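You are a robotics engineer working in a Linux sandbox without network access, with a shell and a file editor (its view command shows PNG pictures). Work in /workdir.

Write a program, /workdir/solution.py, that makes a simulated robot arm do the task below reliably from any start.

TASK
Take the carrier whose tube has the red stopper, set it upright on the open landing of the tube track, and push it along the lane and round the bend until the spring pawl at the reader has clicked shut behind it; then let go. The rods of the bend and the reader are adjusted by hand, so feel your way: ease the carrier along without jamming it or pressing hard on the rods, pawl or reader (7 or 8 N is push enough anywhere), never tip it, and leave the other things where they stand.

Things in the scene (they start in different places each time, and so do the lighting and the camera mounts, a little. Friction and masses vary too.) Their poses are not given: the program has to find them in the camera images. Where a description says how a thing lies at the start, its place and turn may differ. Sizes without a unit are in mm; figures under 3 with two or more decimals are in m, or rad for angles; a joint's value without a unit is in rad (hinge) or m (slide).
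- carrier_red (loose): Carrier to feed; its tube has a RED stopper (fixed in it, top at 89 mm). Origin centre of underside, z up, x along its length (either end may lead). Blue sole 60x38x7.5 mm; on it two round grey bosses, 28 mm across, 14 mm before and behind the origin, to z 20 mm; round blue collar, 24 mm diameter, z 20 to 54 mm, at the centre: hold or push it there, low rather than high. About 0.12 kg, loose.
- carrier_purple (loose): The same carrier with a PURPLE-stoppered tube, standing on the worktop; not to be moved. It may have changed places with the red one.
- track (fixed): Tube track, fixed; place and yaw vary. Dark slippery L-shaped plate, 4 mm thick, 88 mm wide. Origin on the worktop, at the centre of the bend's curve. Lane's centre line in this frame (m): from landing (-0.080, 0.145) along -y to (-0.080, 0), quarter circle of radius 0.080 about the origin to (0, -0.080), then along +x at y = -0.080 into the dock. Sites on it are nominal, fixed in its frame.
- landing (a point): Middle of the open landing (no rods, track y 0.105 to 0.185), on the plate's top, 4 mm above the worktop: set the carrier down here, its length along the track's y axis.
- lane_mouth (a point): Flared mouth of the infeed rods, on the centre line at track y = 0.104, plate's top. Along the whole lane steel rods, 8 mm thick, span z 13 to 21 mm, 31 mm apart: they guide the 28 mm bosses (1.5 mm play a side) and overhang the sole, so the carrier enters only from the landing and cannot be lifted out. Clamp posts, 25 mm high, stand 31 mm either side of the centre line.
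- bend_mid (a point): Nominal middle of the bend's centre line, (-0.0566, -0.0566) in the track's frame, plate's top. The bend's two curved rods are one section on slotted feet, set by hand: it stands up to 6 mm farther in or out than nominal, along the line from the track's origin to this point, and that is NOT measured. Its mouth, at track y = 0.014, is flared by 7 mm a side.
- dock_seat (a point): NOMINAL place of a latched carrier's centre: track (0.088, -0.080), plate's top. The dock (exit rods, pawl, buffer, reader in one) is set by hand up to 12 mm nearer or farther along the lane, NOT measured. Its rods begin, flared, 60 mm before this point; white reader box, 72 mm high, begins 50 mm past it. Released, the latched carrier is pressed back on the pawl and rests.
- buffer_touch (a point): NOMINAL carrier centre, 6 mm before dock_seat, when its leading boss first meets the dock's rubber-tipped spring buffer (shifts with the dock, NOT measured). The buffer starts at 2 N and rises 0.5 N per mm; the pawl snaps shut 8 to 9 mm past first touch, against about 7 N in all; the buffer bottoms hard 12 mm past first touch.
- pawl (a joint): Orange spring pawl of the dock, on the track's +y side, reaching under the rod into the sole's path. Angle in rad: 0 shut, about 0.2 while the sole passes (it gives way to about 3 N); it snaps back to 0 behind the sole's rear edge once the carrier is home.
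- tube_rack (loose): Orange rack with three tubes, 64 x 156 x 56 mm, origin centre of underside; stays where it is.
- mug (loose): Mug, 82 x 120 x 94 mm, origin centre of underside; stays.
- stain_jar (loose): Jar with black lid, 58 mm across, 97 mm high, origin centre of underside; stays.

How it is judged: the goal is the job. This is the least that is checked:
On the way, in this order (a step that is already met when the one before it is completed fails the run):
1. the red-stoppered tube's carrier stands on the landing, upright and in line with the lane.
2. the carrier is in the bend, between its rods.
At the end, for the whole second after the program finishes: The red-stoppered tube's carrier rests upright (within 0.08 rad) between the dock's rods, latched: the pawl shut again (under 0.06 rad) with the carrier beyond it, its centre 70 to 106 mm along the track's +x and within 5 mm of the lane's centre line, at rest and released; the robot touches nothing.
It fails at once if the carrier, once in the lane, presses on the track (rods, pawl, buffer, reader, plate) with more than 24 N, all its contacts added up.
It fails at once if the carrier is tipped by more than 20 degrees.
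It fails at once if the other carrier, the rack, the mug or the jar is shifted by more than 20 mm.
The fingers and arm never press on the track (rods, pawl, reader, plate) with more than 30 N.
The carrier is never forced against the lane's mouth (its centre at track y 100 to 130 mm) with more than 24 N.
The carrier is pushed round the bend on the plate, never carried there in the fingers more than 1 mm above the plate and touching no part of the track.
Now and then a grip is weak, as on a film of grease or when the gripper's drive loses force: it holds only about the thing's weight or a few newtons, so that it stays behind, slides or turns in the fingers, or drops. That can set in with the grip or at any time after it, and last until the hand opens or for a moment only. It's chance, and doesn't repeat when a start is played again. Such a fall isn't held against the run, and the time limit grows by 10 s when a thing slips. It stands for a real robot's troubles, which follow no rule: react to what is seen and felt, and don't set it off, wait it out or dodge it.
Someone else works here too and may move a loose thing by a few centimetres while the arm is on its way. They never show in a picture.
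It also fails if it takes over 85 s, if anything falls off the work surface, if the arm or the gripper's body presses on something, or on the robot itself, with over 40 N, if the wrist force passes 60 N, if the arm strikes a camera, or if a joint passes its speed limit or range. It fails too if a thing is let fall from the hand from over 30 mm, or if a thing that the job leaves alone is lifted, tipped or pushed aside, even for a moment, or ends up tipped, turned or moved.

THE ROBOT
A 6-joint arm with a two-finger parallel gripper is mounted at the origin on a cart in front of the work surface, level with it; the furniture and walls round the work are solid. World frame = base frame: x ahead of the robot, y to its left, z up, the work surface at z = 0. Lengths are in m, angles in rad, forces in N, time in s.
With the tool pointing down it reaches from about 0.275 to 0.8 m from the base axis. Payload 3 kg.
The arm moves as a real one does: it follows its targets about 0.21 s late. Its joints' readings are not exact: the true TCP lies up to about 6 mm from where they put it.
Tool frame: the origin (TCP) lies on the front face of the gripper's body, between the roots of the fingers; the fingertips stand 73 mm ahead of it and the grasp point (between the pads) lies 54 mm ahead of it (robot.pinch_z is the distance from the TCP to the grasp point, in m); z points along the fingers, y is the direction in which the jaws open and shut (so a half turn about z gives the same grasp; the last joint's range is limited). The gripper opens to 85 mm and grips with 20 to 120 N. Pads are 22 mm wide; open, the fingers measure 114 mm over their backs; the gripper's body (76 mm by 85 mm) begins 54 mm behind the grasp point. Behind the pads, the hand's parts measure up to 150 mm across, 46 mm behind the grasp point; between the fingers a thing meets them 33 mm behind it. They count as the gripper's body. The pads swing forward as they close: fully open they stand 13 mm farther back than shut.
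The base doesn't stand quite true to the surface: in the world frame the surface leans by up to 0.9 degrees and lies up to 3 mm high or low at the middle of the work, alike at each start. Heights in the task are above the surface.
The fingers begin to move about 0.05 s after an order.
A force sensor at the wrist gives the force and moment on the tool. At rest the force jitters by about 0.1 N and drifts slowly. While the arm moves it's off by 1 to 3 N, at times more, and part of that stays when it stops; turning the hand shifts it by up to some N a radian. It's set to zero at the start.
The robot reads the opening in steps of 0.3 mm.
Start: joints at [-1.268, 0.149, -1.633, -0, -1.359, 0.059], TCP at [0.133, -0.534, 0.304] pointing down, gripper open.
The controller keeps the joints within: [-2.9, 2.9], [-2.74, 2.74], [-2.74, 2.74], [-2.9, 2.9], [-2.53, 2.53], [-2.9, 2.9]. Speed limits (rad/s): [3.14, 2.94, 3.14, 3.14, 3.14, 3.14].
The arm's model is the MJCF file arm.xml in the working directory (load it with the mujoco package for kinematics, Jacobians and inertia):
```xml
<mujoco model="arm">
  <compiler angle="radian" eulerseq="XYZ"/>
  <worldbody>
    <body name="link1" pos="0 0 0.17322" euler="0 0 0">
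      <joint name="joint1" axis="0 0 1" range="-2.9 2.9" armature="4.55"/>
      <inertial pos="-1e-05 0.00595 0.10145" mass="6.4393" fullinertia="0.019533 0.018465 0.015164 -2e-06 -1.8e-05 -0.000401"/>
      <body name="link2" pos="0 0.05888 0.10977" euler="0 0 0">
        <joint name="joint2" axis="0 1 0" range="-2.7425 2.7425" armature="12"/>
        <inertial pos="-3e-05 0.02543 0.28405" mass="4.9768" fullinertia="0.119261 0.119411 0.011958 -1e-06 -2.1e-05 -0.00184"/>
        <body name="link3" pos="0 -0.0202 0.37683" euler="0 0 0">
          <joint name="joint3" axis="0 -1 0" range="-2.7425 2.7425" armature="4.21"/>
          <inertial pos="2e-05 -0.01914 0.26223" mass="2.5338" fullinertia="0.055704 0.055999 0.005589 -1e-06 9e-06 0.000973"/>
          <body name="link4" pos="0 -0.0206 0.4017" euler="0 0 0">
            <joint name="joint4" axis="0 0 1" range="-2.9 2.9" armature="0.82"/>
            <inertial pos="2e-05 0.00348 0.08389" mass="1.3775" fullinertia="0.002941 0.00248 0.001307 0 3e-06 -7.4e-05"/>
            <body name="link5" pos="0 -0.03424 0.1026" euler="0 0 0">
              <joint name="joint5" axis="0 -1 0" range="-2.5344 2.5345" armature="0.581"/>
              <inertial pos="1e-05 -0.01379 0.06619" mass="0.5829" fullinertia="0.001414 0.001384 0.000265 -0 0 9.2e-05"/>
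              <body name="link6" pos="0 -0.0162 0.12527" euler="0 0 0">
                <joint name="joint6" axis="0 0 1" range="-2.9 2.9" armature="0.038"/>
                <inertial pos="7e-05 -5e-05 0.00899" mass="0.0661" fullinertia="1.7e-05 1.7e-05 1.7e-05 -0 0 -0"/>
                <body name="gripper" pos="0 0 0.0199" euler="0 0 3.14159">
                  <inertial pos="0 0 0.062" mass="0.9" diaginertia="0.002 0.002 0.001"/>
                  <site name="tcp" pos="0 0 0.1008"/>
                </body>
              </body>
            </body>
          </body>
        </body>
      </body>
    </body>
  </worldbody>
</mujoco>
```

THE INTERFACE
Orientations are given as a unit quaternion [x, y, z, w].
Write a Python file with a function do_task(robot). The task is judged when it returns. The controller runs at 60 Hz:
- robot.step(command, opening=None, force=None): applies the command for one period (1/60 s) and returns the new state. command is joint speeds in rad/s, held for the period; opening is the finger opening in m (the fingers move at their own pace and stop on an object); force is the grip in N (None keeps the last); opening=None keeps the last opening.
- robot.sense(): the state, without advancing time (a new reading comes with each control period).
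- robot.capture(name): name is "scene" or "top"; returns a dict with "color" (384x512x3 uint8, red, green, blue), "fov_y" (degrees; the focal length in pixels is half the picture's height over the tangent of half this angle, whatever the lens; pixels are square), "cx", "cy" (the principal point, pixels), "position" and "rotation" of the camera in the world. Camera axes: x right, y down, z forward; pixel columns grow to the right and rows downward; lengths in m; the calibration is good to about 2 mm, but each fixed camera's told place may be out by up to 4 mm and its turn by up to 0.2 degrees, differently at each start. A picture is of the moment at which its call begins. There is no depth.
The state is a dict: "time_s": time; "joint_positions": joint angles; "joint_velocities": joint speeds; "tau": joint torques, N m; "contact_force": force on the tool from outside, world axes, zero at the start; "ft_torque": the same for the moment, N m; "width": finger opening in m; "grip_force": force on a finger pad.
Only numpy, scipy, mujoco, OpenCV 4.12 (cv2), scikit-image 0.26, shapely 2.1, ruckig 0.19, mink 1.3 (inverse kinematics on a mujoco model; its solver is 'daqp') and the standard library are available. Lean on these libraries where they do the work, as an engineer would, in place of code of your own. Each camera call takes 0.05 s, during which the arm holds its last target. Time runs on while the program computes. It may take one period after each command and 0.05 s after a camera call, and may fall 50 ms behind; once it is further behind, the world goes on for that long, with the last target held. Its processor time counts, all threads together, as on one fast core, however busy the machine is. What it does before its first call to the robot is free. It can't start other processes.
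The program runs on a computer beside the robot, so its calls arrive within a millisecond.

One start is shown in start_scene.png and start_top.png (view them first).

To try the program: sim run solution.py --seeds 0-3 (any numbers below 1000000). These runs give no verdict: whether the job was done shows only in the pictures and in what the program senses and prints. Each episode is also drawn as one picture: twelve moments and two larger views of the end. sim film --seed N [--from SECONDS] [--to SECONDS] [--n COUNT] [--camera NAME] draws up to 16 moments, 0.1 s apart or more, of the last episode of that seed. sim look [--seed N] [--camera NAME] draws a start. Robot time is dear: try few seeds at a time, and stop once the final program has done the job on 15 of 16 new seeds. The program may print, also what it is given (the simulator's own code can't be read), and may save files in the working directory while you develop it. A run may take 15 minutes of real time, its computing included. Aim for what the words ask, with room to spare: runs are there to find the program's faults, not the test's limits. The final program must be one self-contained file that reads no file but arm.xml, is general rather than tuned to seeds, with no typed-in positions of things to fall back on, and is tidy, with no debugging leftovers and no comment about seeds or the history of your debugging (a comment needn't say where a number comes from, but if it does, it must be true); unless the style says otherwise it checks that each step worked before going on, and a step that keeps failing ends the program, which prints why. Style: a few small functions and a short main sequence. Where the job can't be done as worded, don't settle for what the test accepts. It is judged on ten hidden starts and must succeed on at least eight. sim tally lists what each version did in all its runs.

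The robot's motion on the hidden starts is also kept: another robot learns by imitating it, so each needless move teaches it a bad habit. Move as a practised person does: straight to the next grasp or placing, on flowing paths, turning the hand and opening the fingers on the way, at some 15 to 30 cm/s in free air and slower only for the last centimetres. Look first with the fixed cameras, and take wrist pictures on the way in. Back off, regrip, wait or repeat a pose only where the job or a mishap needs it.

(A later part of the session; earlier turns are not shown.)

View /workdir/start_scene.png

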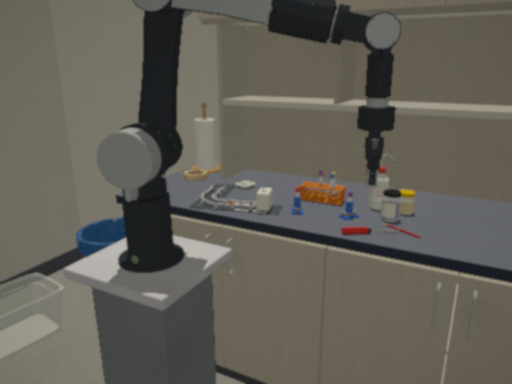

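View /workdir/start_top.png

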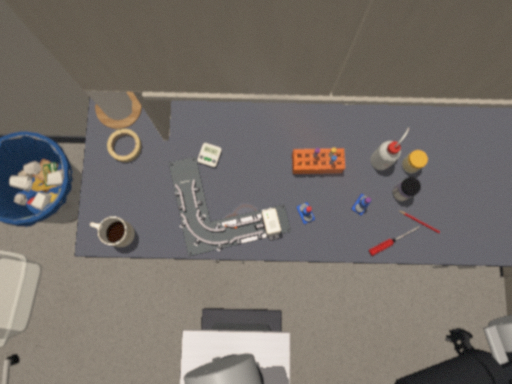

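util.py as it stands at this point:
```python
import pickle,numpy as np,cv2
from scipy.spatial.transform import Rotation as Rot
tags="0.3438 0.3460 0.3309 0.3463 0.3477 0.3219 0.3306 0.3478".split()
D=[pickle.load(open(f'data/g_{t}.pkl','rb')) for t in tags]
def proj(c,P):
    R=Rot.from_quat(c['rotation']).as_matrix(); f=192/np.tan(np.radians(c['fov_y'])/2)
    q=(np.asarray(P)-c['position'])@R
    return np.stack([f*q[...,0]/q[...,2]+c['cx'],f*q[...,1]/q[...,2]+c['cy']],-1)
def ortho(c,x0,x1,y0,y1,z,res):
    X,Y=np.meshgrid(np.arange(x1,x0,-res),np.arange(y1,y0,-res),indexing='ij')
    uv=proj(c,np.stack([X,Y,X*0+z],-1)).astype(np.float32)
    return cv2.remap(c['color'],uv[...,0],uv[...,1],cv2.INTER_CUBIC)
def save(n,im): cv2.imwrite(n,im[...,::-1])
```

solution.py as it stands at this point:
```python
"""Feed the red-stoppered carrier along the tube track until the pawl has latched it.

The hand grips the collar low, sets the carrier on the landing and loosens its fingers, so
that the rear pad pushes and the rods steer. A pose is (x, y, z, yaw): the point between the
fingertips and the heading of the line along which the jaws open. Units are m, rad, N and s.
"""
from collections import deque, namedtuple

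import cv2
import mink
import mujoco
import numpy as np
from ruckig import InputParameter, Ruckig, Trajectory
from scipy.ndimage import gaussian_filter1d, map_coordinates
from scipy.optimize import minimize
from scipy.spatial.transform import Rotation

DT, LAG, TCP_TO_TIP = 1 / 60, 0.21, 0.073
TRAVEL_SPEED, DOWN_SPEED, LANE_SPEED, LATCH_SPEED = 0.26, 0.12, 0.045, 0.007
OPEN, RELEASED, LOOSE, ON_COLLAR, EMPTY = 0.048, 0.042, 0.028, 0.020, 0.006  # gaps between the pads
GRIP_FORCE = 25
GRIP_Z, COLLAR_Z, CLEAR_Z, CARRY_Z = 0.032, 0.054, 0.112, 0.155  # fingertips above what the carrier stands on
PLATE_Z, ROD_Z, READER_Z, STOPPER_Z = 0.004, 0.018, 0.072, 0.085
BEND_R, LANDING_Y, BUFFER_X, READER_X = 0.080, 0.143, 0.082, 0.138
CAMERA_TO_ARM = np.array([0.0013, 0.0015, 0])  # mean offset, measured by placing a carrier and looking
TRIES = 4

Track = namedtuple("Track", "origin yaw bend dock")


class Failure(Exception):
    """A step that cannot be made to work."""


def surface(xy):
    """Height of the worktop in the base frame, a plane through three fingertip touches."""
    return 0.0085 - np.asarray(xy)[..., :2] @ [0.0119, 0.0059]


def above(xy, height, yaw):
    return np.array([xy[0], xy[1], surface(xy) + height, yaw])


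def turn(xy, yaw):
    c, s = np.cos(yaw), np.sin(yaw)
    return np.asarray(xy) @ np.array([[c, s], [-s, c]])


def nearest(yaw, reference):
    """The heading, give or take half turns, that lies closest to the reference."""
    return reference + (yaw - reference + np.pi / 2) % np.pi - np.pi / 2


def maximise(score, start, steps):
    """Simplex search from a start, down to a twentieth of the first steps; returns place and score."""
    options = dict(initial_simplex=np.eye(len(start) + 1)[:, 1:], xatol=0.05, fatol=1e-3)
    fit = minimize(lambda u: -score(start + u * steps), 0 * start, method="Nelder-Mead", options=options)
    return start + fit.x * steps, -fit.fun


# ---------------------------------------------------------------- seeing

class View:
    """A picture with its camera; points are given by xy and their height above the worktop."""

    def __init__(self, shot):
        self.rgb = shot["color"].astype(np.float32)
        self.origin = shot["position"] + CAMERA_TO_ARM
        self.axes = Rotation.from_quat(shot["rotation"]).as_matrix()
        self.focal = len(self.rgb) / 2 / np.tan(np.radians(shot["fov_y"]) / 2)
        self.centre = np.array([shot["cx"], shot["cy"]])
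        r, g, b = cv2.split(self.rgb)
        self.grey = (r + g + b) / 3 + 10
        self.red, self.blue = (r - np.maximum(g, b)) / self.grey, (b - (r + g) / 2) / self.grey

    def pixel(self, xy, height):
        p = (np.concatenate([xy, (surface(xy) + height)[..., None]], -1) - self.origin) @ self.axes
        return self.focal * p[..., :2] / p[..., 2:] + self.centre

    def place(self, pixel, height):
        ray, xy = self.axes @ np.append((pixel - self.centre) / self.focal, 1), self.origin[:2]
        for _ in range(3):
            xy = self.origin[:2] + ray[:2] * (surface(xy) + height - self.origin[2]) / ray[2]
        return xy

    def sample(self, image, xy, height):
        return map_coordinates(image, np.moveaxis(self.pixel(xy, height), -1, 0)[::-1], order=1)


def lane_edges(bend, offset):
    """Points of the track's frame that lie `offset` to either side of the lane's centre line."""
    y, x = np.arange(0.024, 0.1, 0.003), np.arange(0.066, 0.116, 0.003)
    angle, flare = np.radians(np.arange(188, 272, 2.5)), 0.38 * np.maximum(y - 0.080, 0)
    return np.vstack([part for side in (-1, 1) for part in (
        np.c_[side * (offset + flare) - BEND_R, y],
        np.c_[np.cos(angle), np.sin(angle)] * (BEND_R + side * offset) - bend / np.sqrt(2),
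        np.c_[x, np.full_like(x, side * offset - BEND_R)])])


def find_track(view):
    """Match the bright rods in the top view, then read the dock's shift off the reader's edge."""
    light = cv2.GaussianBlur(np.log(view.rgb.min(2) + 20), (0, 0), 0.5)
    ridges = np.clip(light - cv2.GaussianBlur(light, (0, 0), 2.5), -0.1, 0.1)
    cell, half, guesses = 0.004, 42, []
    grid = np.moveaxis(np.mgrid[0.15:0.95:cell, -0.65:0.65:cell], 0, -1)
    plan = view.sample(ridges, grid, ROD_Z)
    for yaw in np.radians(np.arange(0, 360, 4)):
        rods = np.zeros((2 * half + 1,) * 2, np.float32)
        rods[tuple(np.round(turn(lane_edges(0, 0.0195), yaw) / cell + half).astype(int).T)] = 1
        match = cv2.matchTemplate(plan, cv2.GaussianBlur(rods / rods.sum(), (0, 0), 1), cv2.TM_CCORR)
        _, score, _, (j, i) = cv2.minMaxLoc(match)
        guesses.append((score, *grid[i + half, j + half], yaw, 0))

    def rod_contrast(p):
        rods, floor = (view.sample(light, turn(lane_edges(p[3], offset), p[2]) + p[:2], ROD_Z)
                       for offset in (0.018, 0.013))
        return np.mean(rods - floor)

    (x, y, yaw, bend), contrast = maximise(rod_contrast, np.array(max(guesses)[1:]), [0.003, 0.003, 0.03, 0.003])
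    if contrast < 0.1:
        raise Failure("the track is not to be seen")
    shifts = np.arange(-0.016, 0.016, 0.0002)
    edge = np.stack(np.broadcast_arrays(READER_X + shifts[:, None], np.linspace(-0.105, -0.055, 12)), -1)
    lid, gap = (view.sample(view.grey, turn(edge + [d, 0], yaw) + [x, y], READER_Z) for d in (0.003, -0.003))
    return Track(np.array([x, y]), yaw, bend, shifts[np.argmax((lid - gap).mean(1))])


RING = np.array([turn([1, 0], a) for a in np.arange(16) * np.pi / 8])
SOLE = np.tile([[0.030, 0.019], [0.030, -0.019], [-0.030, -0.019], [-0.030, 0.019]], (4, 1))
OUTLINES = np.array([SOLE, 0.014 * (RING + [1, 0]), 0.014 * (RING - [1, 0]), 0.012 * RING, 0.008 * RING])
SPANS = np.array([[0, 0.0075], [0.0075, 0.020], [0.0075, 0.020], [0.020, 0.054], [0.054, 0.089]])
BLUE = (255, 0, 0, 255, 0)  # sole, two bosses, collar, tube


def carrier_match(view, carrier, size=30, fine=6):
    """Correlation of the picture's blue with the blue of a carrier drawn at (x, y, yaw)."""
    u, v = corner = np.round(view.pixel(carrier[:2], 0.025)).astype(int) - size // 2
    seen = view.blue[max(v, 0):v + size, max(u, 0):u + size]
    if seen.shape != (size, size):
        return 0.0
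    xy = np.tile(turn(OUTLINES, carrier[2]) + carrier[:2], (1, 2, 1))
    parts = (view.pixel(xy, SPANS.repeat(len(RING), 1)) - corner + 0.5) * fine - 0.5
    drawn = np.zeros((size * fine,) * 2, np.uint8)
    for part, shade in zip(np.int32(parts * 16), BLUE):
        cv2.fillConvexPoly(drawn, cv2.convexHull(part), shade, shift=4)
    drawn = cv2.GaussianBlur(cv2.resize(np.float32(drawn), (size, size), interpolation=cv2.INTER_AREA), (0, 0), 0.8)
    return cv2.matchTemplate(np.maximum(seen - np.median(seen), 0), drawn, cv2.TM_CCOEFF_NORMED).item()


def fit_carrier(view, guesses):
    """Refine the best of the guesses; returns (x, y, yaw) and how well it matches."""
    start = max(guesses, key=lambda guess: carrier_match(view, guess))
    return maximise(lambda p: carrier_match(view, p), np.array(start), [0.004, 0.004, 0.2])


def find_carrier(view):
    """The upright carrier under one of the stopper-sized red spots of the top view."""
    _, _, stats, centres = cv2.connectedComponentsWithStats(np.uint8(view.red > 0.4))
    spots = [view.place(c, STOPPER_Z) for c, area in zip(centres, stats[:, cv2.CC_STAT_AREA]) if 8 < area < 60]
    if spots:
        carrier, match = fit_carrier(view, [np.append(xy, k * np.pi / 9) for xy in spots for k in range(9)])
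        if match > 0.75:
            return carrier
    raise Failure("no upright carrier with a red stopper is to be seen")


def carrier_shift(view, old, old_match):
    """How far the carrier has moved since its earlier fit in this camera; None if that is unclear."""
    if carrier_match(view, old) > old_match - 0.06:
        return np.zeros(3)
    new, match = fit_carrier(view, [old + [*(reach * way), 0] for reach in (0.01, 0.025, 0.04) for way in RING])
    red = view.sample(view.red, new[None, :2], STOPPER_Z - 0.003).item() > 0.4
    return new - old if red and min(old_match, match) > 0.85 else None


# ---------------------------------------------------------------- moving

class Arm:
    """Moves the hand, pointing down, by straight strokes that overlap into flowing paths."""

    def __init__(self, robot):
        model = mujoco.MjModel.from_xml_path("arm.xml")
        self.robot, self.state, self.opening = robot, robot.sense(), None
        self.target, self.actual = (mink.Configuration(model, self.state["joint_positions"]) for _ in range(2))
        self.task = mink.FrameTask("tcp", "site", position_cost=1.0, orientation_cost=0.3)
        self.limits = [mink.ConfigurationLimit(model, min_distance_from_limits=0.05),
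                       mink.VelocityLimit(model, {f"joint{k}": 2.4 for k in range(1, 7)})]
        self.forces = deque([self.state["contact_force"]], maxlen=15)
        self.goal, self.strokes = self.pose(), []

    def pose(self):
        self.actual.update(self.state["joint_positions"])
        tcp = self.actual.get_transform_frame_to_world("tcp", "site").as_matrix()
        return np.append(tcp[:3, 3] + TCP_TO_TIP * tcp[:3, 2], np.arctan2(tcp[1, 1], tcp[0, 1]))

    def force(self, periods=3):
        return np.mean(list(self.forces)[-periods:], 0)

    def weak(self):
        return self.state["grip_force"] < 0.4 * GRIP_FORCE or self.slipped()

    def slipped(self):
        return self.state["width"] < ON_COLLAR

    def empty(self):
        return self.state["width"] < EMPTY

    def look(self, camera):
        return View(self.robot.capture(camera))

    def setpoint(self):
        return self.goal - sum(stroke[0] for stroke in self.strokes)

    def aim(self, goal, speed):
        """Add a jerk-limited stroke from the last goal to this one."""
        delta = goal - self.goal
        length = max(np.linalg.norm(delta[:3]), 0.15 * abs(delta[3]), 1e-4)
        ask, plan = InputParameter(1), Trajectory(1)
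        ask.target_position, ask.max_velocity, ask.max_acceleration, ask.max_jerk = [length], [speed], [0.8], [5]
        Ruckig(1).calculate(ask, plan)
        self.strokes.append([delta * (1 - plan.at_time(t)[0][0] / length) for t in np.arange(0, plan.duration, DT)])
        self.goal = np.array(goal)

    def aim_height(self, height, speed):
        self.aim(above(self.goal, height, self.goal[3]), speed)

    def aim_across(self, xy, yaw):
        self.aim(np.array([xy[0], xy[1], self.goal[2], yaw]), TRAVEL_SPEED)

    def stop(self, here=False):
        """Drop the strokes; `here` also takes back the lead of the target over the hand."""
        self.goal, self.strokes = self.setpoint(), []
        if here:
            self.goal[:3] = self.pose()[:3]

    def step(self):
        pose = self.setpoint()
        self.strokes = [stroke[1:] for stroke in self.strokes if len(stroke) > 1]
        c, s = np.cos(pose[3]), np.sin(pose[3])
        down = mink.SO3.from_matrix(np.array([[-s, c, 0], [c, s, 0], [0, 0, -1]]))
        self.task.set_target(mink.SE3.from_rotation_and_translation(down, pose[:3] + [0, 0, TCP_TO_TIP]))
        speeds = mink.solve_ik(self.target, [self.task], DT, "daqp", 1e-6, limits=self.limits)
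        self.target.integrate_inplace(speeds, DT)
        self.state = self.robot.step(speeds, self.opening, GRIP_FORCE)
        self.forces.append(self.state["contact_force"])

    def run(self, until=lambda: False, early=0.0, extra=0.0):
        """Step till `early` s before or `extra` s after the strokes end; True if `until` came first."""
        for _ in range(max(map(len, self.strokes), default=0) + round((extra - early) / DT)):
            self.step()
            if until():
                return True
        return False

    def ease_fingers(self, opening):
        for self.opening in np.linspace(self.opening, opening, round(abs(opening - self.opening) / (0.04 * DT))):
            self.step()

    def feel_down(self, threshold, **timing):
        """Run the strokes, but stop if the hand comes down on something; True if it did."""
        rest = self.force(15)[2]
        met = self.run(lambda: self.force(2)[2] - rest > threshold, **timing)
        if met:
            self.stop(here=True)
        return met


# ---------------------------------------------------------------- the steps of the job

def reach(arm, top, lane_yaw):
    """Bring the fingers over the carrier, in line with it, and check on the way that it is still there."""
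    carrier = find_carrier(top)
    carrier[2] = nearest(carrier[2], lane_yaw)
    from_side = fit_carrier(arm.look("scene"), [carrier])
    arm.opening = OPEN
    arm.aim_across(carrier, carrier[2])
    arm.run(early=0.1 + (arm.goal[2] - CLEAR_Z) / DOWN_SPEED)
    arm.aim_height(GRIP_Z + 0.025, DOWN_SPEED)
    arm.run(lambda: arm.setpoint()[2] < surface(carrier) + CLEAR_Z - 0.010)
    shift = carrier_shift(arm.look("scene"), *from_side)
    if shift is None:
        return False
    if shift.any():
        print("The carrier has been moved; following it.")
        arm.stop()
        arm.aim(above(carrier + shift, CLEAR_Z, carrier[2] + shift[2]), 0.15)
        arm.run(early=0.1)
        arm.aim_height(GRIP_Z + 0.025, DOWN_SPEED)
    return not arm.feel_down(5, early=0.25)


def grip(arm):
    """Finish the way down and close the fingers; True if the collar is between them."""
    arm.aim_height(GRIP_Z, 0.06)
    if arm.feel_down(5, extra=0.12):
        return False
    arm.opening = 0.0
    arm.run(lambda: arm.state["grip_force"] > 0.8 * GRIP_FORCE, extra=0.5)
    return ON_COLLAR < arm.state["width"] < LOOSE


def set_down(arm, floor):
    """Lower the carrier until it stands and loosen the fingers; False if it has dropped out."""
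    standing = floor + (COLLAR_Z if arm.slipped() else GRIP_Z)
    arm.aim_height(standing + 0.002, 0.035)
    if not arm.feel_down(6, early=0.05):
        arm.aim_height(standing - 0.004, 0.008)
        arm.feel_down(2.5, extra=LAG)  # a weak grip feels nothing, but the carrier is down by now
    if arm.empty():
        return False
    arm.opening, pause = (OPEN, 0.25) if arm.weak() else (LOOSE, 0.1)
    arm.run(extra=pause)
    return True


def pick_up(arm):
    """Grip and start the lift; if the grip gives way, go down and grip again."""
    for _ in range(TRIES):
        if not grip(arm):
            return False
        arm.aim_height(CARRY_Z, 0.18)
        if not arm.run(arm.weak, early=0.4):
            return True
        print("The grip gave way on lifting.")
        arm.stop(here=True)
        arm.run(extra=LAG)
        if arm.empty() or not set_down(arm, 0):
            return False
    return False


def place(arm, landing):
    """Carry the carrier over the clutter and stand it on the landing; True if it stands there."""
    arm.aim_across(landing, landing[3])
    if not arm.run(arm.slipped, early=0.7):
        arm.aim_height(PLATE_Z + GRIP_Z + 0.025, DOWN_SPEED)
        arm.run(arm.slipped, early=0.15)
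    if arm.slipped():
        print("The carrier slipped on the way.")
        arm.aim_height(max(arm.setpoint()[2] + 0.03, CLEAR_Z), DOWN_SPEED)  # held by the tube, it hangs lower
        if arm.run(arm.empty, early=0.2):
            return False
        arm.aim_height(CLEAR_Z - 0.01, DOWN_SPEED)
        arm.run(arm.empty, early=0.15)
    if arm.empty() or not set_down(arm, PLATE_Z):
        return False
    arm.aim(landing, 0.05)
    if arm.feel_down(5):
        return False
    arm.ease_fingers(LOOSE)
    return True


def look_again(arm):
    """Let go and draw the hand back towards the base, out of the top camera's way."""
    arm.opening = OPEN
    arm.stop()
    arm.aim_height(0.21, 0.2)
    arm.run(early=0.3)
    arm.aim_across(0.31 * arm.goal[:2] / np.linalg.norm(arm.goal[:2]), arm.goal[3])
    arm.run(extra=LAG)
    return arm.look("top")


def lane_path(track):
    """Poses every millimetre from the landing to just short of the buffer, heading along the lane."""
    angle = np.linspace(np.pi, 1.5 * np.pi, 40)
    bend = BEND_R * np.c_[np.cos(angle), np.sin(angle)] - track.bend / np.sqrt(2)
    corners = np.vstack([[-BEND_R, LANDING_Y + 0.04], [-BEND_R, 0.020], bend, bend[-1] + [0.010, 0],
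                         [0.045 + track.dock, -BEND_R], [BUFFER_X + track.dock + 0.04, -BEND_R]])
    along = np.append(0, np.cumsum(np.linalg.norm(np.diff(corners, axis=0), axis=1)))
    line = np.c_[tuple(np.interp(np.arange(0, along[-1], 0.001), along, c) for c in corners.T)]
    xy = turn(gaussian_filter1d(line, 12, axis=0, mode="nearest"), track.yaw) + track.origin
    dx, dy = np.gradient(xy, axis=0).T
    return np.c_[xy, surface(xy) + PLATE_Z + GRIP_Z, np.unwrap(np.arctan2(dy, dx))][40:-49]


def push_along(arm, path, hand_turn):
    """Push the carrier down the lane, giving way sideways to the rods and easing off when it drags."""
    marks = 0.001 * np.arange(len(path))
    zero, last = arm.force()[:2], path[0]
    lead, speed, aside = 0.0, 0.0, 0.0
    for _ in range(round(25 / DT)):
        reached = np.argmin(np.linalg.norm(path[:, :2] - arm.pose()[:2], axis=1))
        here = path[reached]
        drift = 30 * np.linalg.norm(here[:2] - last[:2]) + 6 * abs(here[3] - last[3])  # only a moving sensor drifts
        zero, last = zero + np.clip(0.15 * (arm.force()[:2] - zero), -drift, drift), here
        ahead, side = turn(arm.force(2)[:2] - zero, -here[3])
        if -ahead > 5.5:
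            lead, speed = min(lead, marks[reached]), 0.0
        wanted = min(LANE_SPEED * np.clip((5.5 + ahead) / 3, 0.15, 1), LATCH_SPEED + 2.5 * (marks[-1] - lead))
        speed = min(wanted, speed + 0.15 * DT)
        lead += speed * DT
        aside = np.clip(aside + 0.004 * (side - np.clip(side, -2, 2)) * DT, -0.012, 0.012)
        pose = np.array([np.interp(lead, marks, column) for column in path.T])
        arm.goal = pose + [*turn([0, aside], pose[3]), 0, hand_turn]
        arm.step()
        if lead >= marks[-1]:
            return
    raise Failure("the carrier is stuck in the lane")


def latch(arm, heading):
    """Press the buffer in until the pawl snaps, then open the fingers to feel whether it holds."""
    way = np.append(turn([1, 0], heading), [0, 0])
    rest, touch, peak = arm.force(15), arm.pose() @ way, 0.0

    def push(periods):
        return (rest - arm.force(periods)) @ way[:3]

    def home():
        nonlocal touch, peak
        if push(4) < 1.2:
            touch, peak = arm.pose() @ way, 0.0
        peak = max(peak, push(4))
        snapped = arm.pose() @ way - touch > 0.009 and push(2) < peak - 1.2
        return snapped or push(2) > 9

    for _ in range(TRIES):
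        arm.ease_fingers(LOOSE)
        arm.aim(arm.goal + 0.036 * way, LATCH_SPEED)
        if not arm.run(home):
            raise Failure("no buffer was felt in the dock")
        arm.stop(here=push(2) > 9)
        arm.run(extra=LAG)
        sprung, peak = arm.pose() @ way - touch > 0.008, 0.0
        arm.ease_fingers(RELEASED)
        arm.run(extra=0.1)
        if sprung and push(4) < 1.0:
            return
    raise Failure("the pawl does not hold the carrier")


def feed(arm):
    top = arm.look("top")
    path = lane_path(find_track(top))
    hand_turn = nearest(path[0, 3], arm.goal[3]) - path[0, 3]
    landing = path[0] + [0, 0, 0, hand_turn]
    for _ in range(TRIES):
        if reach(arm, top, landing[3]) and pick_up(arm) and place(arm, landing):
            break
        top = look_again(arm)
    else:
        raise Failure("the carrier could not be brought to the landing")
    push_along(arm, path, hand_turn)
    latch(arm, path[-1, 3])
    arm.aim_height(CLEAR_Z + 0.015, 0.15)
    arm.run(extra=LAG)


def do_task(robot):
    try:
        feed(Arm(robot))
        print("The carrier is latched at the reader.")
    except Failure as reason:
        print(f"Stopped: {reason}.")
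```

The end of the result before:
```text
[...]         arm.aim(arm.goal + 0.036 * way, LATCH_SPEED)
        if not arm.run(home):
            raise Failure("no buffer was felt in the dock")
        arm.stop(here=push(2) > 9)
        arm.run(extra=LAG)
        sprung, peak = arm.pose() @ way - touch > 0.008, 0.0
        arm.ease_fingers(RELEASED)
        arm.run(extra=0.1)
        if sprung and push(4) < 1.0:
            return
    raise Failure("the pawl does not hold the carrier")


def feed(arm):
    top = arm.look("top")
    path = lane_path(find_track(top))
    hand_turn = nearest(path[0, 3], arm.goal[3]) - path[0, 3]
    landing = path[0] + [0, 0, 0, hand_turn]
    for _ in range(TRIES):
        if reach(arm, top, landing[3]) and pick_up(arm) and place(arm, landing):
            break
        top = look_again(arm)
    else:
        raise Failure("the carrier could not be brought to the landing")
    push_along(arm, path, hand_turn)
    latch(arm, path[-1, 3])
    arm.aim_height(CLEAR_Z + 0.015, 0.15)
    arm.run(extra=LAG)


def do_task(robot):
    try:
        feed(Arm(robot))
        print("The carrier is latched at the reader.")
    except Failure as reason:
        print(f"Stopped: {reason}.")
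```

```bash
cd /workdir; python - <<'E'
s=open('solution.py').read()
def rep(a,b):
    global s
    assert s.count(a)==1,a
    s=s.replace(a,b)
rep(s[s.index('DT, LAG'):s.index('Track = ')],'''DT, LAG, TCP_TO_TIP = 1 / 60, 0.21, 0.073
TRAVEL_SPEED, DOWN_SPEED, LANE_SPEED, LATCH_SPEED = 0.26, 0.12, 0.045, 0.007
GRIP_FORCE, LANE_FORCE, TRIES = 25, 5.5, 4
OPEN, RELEASED, LOOSE, ON_COLLAR, EMPTY = 0.048, 0.042, 0.028, 0.020, 0.006  # gaps between the pads
GRIP_Z, COLLAR_Z, CLEAR_Z, CARRY_Z = 0.032, 0.054, 0.112, 0.155  # heights of the fingertips
PLATE_Z, ROD_Z, READER_Z, STOPPER_Z = 0.004, 0.018, 0.072, 0.085  # heights of things
BEND_R, LANDING_Y, BUFFER_X, READER_X = 0.080, 0.143, 0.082, 0.138  # in the track's own frame
CAMERA_TO_ARM = np.array([0.0013, 0.0015, 0])  # mean offset, measured by placing a carrier and looking

''')
rep('''        for self.opening in np.linspace(self.opening, opening, round(abs(opening - self.opening) / (0.04 * DT))):
            self.step()
''','''        while abs(opening - self.opening) > 1e-6:
            self.opening += np.clip(opening - self.opening, -0.04 * DT, 0.04 * DT)
            self.step()
''')
rep('''def reach(arm, top, lane_yaw):
    """Bring the fingers over the carrier, in line with it, and check on the way that it is still there."""''',
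'''def reach(arm, top, lane_yaw, wary):
    """Bring the fingers over the carrier, in line with it, and check on the way that it is still there.

    If the side view is unclear, a wary reach gives up; any other trusts the top view.
    """''')
rep('''    if shift is None:
        return False
    if shift.any():''','''    if shift is None and wary:
        return False
    if shift is not None and shift.any():''')
rep('''until it stands and loosen the fingers; False''','''until it stands; False''')
rep('''    if arm.empty():
        return False
    arm.opening, pause = (OPEN, 0.25) if arm.weak() else (LOOSE, 0.1)
    arm.run(extra=pause)
    return True
''','''    return not arm.empty()
''')
rep('''        if arm.empty() or not set_down(arm, 0):
            return False
    return False
''','''        risen = arm.pose()[2] > surface(arm.goal) + GRIP_Z + 0.004
        if arm.empty() or (risen and not set_down(arm, 0)):
            return False
        arm.opening = RELEASED
        arm.run(extra=0.25)
    return False
''')
rep('''    arm.aim(landing, 0.05)
''','''    arm.opening, pause = (RELEASED, 0.25) if arm.weak() else (LOOSE, 0.1)
    arm.run(extra=pause)
    arm.aim(landing, 0.05)
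''')
rep("stand it on the landing; True if it stands there.","stand it on the landing; True once it stands between loose fingers.")
rep("if -ahead > 5.5:","if -ahead > LANE_FORCE:")
rep("np.clip((5.5 + ahead) / 3","np.clip((LANE_FORCE + ahead) / 3")
rep('''    def home():''','''    def home(limit):''')
rep('''touch > 0.009 and push(2) < peak - 1.2
        return snapped or push(2) > 9

    for _ in range(TRIES):''','''touch > 0.010 and push(2) < peak - 1.2
        return snapped or push(2) > limit

    for limit in (9, 10, 11):''')
rep("arm.run(home)","arm.run(lambda: home(limit))")
rep("here=push(2) > 9)","here=push(2) > limit)")
rep("push(4) < 1.0:","push(4) < 0.5:")
rep('''    for _ in range(TRIES):
        if reach(arm, top, landing[3]) and''','''    for attempt in range(TRIES):
        if reach(arm, top, landing[3], wary=attempt == 0) and''')
open('solution.py','w').write(s)
E
awk 'length>120' solution.py; sim run solution.py --seeds 200-207
```

```text
seed 200: ran (23.4 s, 0.08 s of it while the program computed)
  peaks (forces smoothed over 0.04 s; joint_speed as a share of its limit): {'wrist_N': 10.06, 'joint_speed': 0.21}
  printed:
    The carrier is latched at the reader.
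seed 201: ran (23.73 s, 0.22 s of it while the program computed)
  peaks (forces smoothed over 0.04 s; joint_speed as a share of its limit): {'wrist_N': 10.08, 'joint_speed': 0.39}
  printed:
    The carrier is latched at the reader.
seed 202: ran (23.22 s, 0.34 s of it while the program computed)
  peaks (forces smoothed over 0.04 s; joint_speed as a share of its limit): {'wrist_N': 10.0, 'joint_speed': 0.32}
  printed:
    The carrier is latched at the reader.
seed 203: ran (24.7 s, 0.2 s of it while the program computed)
  peaks (forces smoothed over 0.04 s; joint_speed as a share of its limit): {'wrist_N': 10.07, 'joint_speed': 0.21}; upsets: ['carrier_red was moved 23 mm at 2.2 s']
  printed:
    The carrier has been moved; following it.
    The carrier is latched at the reader.
seed 204: ran (22.08 s, 0.1 s of it while the program computed)
  peaks (forces smoothed over 0.04 s; joint_speed as a share of its limit): {'wrist_N': 11.19, 'joint_speed': 0.39}
  printed:
    The carrier is latched at the reader.
seed 205: ran (24.41 s, 0.16 s of it while the program computed)
  peaks (forces smoothed over 0.04 s; joint_speed as a share of its limit): {'wrist_N': 10.67, 'joint_speed': 0.31}; upsets: ['carrier_red was moved 21 mm at 2.1 s']
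  printed:
    The carrier has been moved; following it.
    The carrier is latched at the reader.
seed 206: ran (23.45 s, 0.25 s of it while the program computed)
  peaks (forces smoothed over 0.04 s; joint_speed as a share of its limit): {'wrist_N': 10.76, 'joint_speed': 0.21}; upsets: ['carrier_red was moved 22 mm at 2.3 s']
  printed:
    The carrier has been moved; following it.
    The carrier is latched at the reader.
seed 207: ran (28.77 s, 0.22 s of it while the program computed)
  peaks (forces smoothed over 0.04 s; joint_speed as a share of its limit): {'wrist_N': 9.61, 'joint_speed': 0.26}; upsets: ['carrier_red was moved 16 mm at 1.6 s']
  printed:
    The grip gave way on lifting.
    The carrier is latched at the reader.
seed 200 drawn, picture: /workdir/pics/film_40_200.png
seed 201 drawn, picture: /workdir/pics/film_40_201.png
seed 202 drawn, picture: /workdir/pics/film_40_202.png
seed 203 drawn, picture: /workdir/pics/film_40_203.png
seed 204 drawn, picture: /workdir/pics/film_40_204.png
seed 205 drawn, picture: /workdir/pics/film_40_205.png
seed 206 drawn, picture: /workdir/pics/film_40_206.png
seed 207 drawn, picture: /workdir/pics/film_40_207.png
8 run
```

```bash
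cd /workdir; sim film --seed 207 --from 1.5 --to 10 --n 16;  cat solution.py devtail.py > dev.py; sim run dev.py --seeds 207 | tee r2.txt
```

```text
picture: /workdir/pics/part_2_207.png
seed 207: ran (27.44 s, 0.12 s of it while the program computed)
  peaks (forces smoothed over 0.04 s; joint_speed as a share of its limit): {'wrist_N': 9.61, 'joint_speed': 0.26}; upsets: ['carrier_red was moved 16 mm at 1.4 s']
  printed:
    find_track 0.05-0.12 [0.5012 0.0597 5.0097 0.004  0.0008]
    fit_carrier 0.12-0.12 [ 0.4618 -0.3608  1.0381  0.9566]
    fit_carrier 0.17-0.17 [ 0.4709 -0.3649 -2.1521  0.6883]
    fit_carrier 2.24-2.29 [ 0.487  -0.3639 -2.0895  0.744 ]
    carrier_shift 2.24-2.29 None
    reach 0.12-2.29 False
    look_again 2.29-4.78 
    fit_carrier 4.78-4.78 [ 0.478  -0.3594  1.0408  0.9536]
    fit_carrier 4.83-4.83 [ 0.4873 -0.3638 -2.1522  0.7415]
    carrier_shift 6.58-6.58 [0. 0. 0.]
    reach 4.78-6.86 True
    pick_up 6.86-8.54 True
    set_down 11.46-12.76 True
    place 8.54-13.04 True
    push_along 13.04-21.34 None
    latch 21.34-24.96 None
    The carrier is latched at the reader.
    tag 0.3136
seed 207 drawn, picture: /workdir/pics/film_41_207.png
1 run
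```

```bash
cd /workdir; python -c "
from util import *
from solution import *
L,pics,notes=pickle.load(open('data/run_0.3136.pkl','rb'))
o=[]
for p in pics:
  u,v=proj(p,[.47,-.36,.04]).astype(int); o.append(cv2.resize(np.clip(p['color'][v-25:v+25,u-25:u+25]*1.4,0,255).astype(np.uint8),None,fx=6,fy=6,interpolation=cv2.INTER_CUBIC))
save('pics/m.png',np.hstack(o))"; sim run solution.py --seeds 208-215 | grep -v drawn
```

View /workdir/pics/m.png

```text
seed 208: ran (23.63 s, 0.2 s of it while the program computed)
  peaks (forces smoothed over 0.04 s; joint_speed as a share of its limit): {'wrist_N': 10.44, 'joint_speed': 0.5}
  printed:
    The carrier is latched at the reader.
seed 209: ran (22.85 s, 0.3 s of it while the program computed)
  peaks (forces smoothed over 0.04 s; joint_speed as a share of its limit): {'wrist_N': 14.58, 'joint_speed': 0.2}
  printed:
    The carrier is latched at the reader.
seed 210: ran (23.26 s, 0.36 s of it while the program computed)
  peaks (forces smoothed over 0.04 s; joint_speed as a share of its limit): {'wrist_N': 10.51, 'joint_speed': 0.2}; upsets: ['carrier_red was moved 23 mm at 2.1 s']
  printed:
    The carrier has been moved; following it.
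    The carrier is latched at the reader.
seed 211: ran (24.41 s, 0.41 s of it while the program computed)
  peaks (forces smoothed over 0.04 s; joint_speed as a share of its limit): {'wrist_N': 9.81, 'joint_speed': 0.37}; upsets: ['carrier_red was moved 22 mm at 2.3 s']
  printed:
    The carrier has been moved; following it.
    The carrier is latched at the reader.
seed 212: ran (22.87 s, 0.08 s of it while the program computed)
  peaks (forces smoothed over 0.04 s; joint_speed as a share of its limit): {'wrist_N': 10.2, 'joint_speed': 0.36}
  printed:
    The carrier is latched at the reader.
seed 213: ran (23.33 s, 0.13 s of it while the program computed)
  peaks (forces smoothed over 0.04 s; joint_speed as a share of its limit): {'wrist_N': 10.0, 'joint_speed': 0.48}
  printed:
    The carrier is latched at the reader.
seed 214: ran (24.28 s, 0.17 s of it while the program computed)
  peaks (forces smoothed over 0.04 s; joint_speed as a share of its limit): {'wrist_N': 10.03, 'joint_speed': 0.21}; upsets: ['carrier_red was moved 24 mm at 1.8 s']
  printed:
    The carrier has been moved; following it.
    The carrier is latched at the reader.
seed 215: ran (23.91 s, 0.12 s of it while the program computed)
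  peaks (forces smoothed over 0.04 s; joint_speed as a share of its limit): {'wrist_N': 10.39, 'joint_speed': 0.21}; upsets: ['carrier_red was moved 25 mm at 2.0 s']
  printed:
    The carrier has been moved; following it.
    The carrier is latched at the reader.
8 run
```

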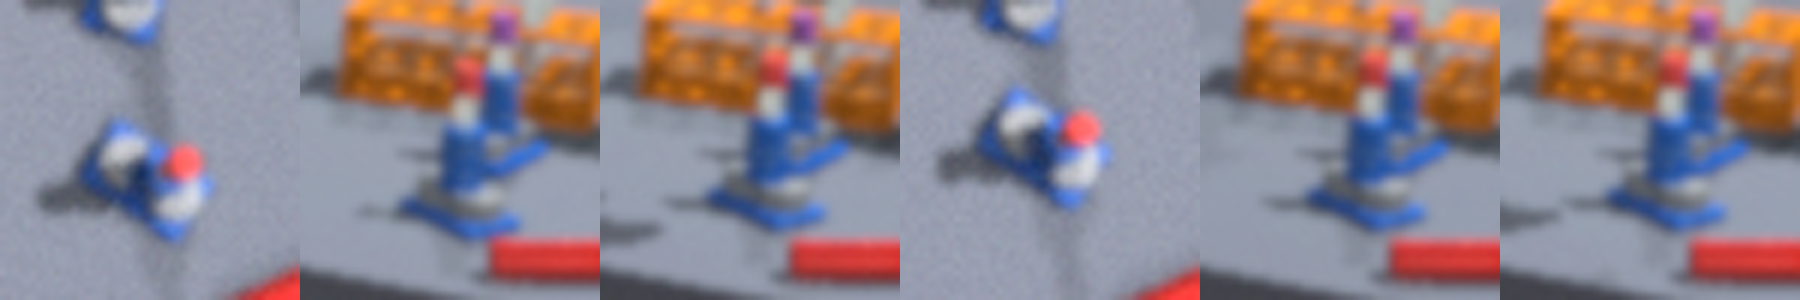

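```bash
cd /workdir; python -c "
from util import *
import glob
from solution import *
o=[]
for s in range(200,216):
  f=sorted(glob.glob(f'pics/film_*_{s}.png'))[0]; im=cv2.imread(f)[860:970,790:1110]
  im=cv2.resize(cv2.convertScaleAbs(im,alpha=1.3),None,fx=1.5,fy=1.5,interpolation=cv2.INTER_CUBIC); cv2.putText(im,str(s),(3,14),0,.5,(0,255,255)); o.append(im)
L,pics,notes=pickle.load(open('data/run_0.3460.pkl','rb'))
T=find_track(View(pics[0])); r=[]
for p in (pics[0],pics[-1]):
  v=View(p); g=np.stack(np.meshgrid(np.arange(0,.192,.0002),np.arange(-.04,-.12,-.0002)),-1)
  r.append(np.dstack([v.sample(v.rgb[...,k],turn(g,T.yaw)+T.origin,.01) for k in (2,1,0)]).astype(np.uint8))
_,_,st,c=cv2.connectedComponentsWithStats(np.uint8(v.red>.4))
print([(1e3*turn(v.place(a,.089)-T.origin,-T.yaw)).round(1) for a,b in zip(c,st) if 8<b[4]<60][:6],88+1e3*T.dock)
cv2.imwrite('pics/m.png',np.vstack([np.hstack(o[i:i+4]) for i in range(0,16,4)]+[np.hstack(r)[:,:1920]]))"; sim tally solution.py; python -m pyflakes solution.py 2>/dev/null; grep -n -i "seed\|debug\|pickle" solution.py; wc -l solution.py
```

View /workdir/pics/m.png

```text
[array([-453.7,  231.9]), array([ 83.6, -80.4])] 85.19999999999992
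versions 1-1: 8 runs
version 2, probe.py: 3 runs, on seeds 0-2; peak wrist force 58 N, highest fall 0 mm, largest shift of a thing to be left alone 0 mm
version 3, probe.py: 2 runs, on seeds 3-4; peak wrist force 8 N, highest fall 0 mm, largest shift of a thing to be left alone 0 mm
version 4, dev.py: 2 runs, on seeds 0-1; peak wrist force 12 N, highest fall 0 mm, largest shift of a thing to be left alone 0 mm
version 5, dev.py: 4 runs, on seeds 2-5; peak wrist force 61 N, highest fall 0 mm, largest shift of a thing to be left alone 0 mm
version 6, dev.py: 2 runs, on seeds 2-3; peak wrist force 10 N, highest fall 0 mm, largest shift of a thing to be left alone 0 mm
version 7, dev2.py: 2 runs, on seeds 1,5; peak wrist force 10 N, highest fall 0 mm, largest shift of a thing to be left alone 0 mm
version 8, dev.py: 6 runs, on seeds 6-11; peak wrist force 28 N, highest fall 0 mm, largest shift of a thing to be left alone 0 mm
version 9, dev2.py: 1 runs, on seeds 7; peak wrist force 10 N, highest fall 0 mm, largest shift of a thing to be left alone 0 mm
version 10, dev3.py: 1 runs, on seeds 10; peak wrist force 8 N, highest fall 0 mm, largest shift of a thing to be left alone 0 mm
version 11, dev3.py: 1 runs, on seeds 10; peak wrist force 17 N, highest fall 12 mm, largest shift of a thing to be left alone 0 mm
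version 12, solution.py as it stands: 16 runs, on seeds 200-215; peak wrist force 15 N, highest fall 0 mm, largest shift of a thing to be left alone 0 mm
version 13, dev.py: 1 runs, on seeds 207; peak wrist force 10 N, highest fall 0 mm, largest shift of a thing to be left alone 0 mm
460 solution.py
```

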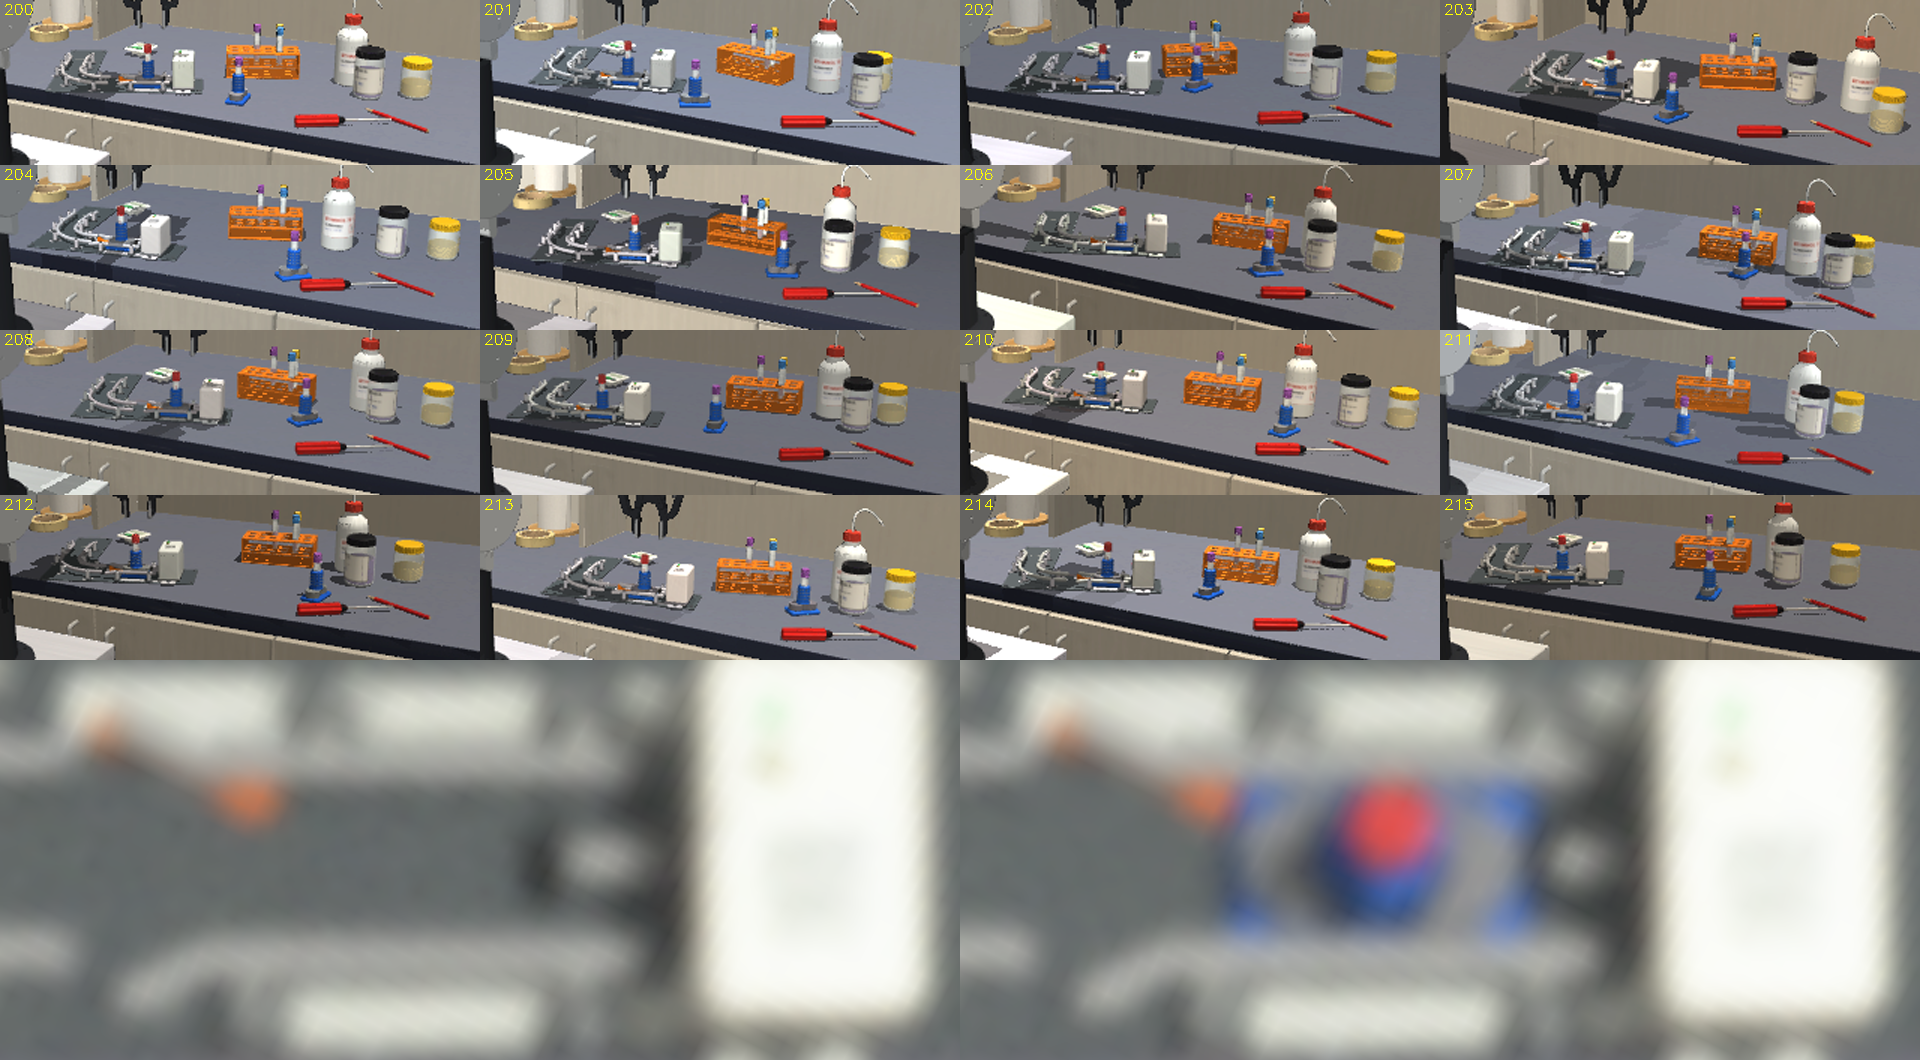

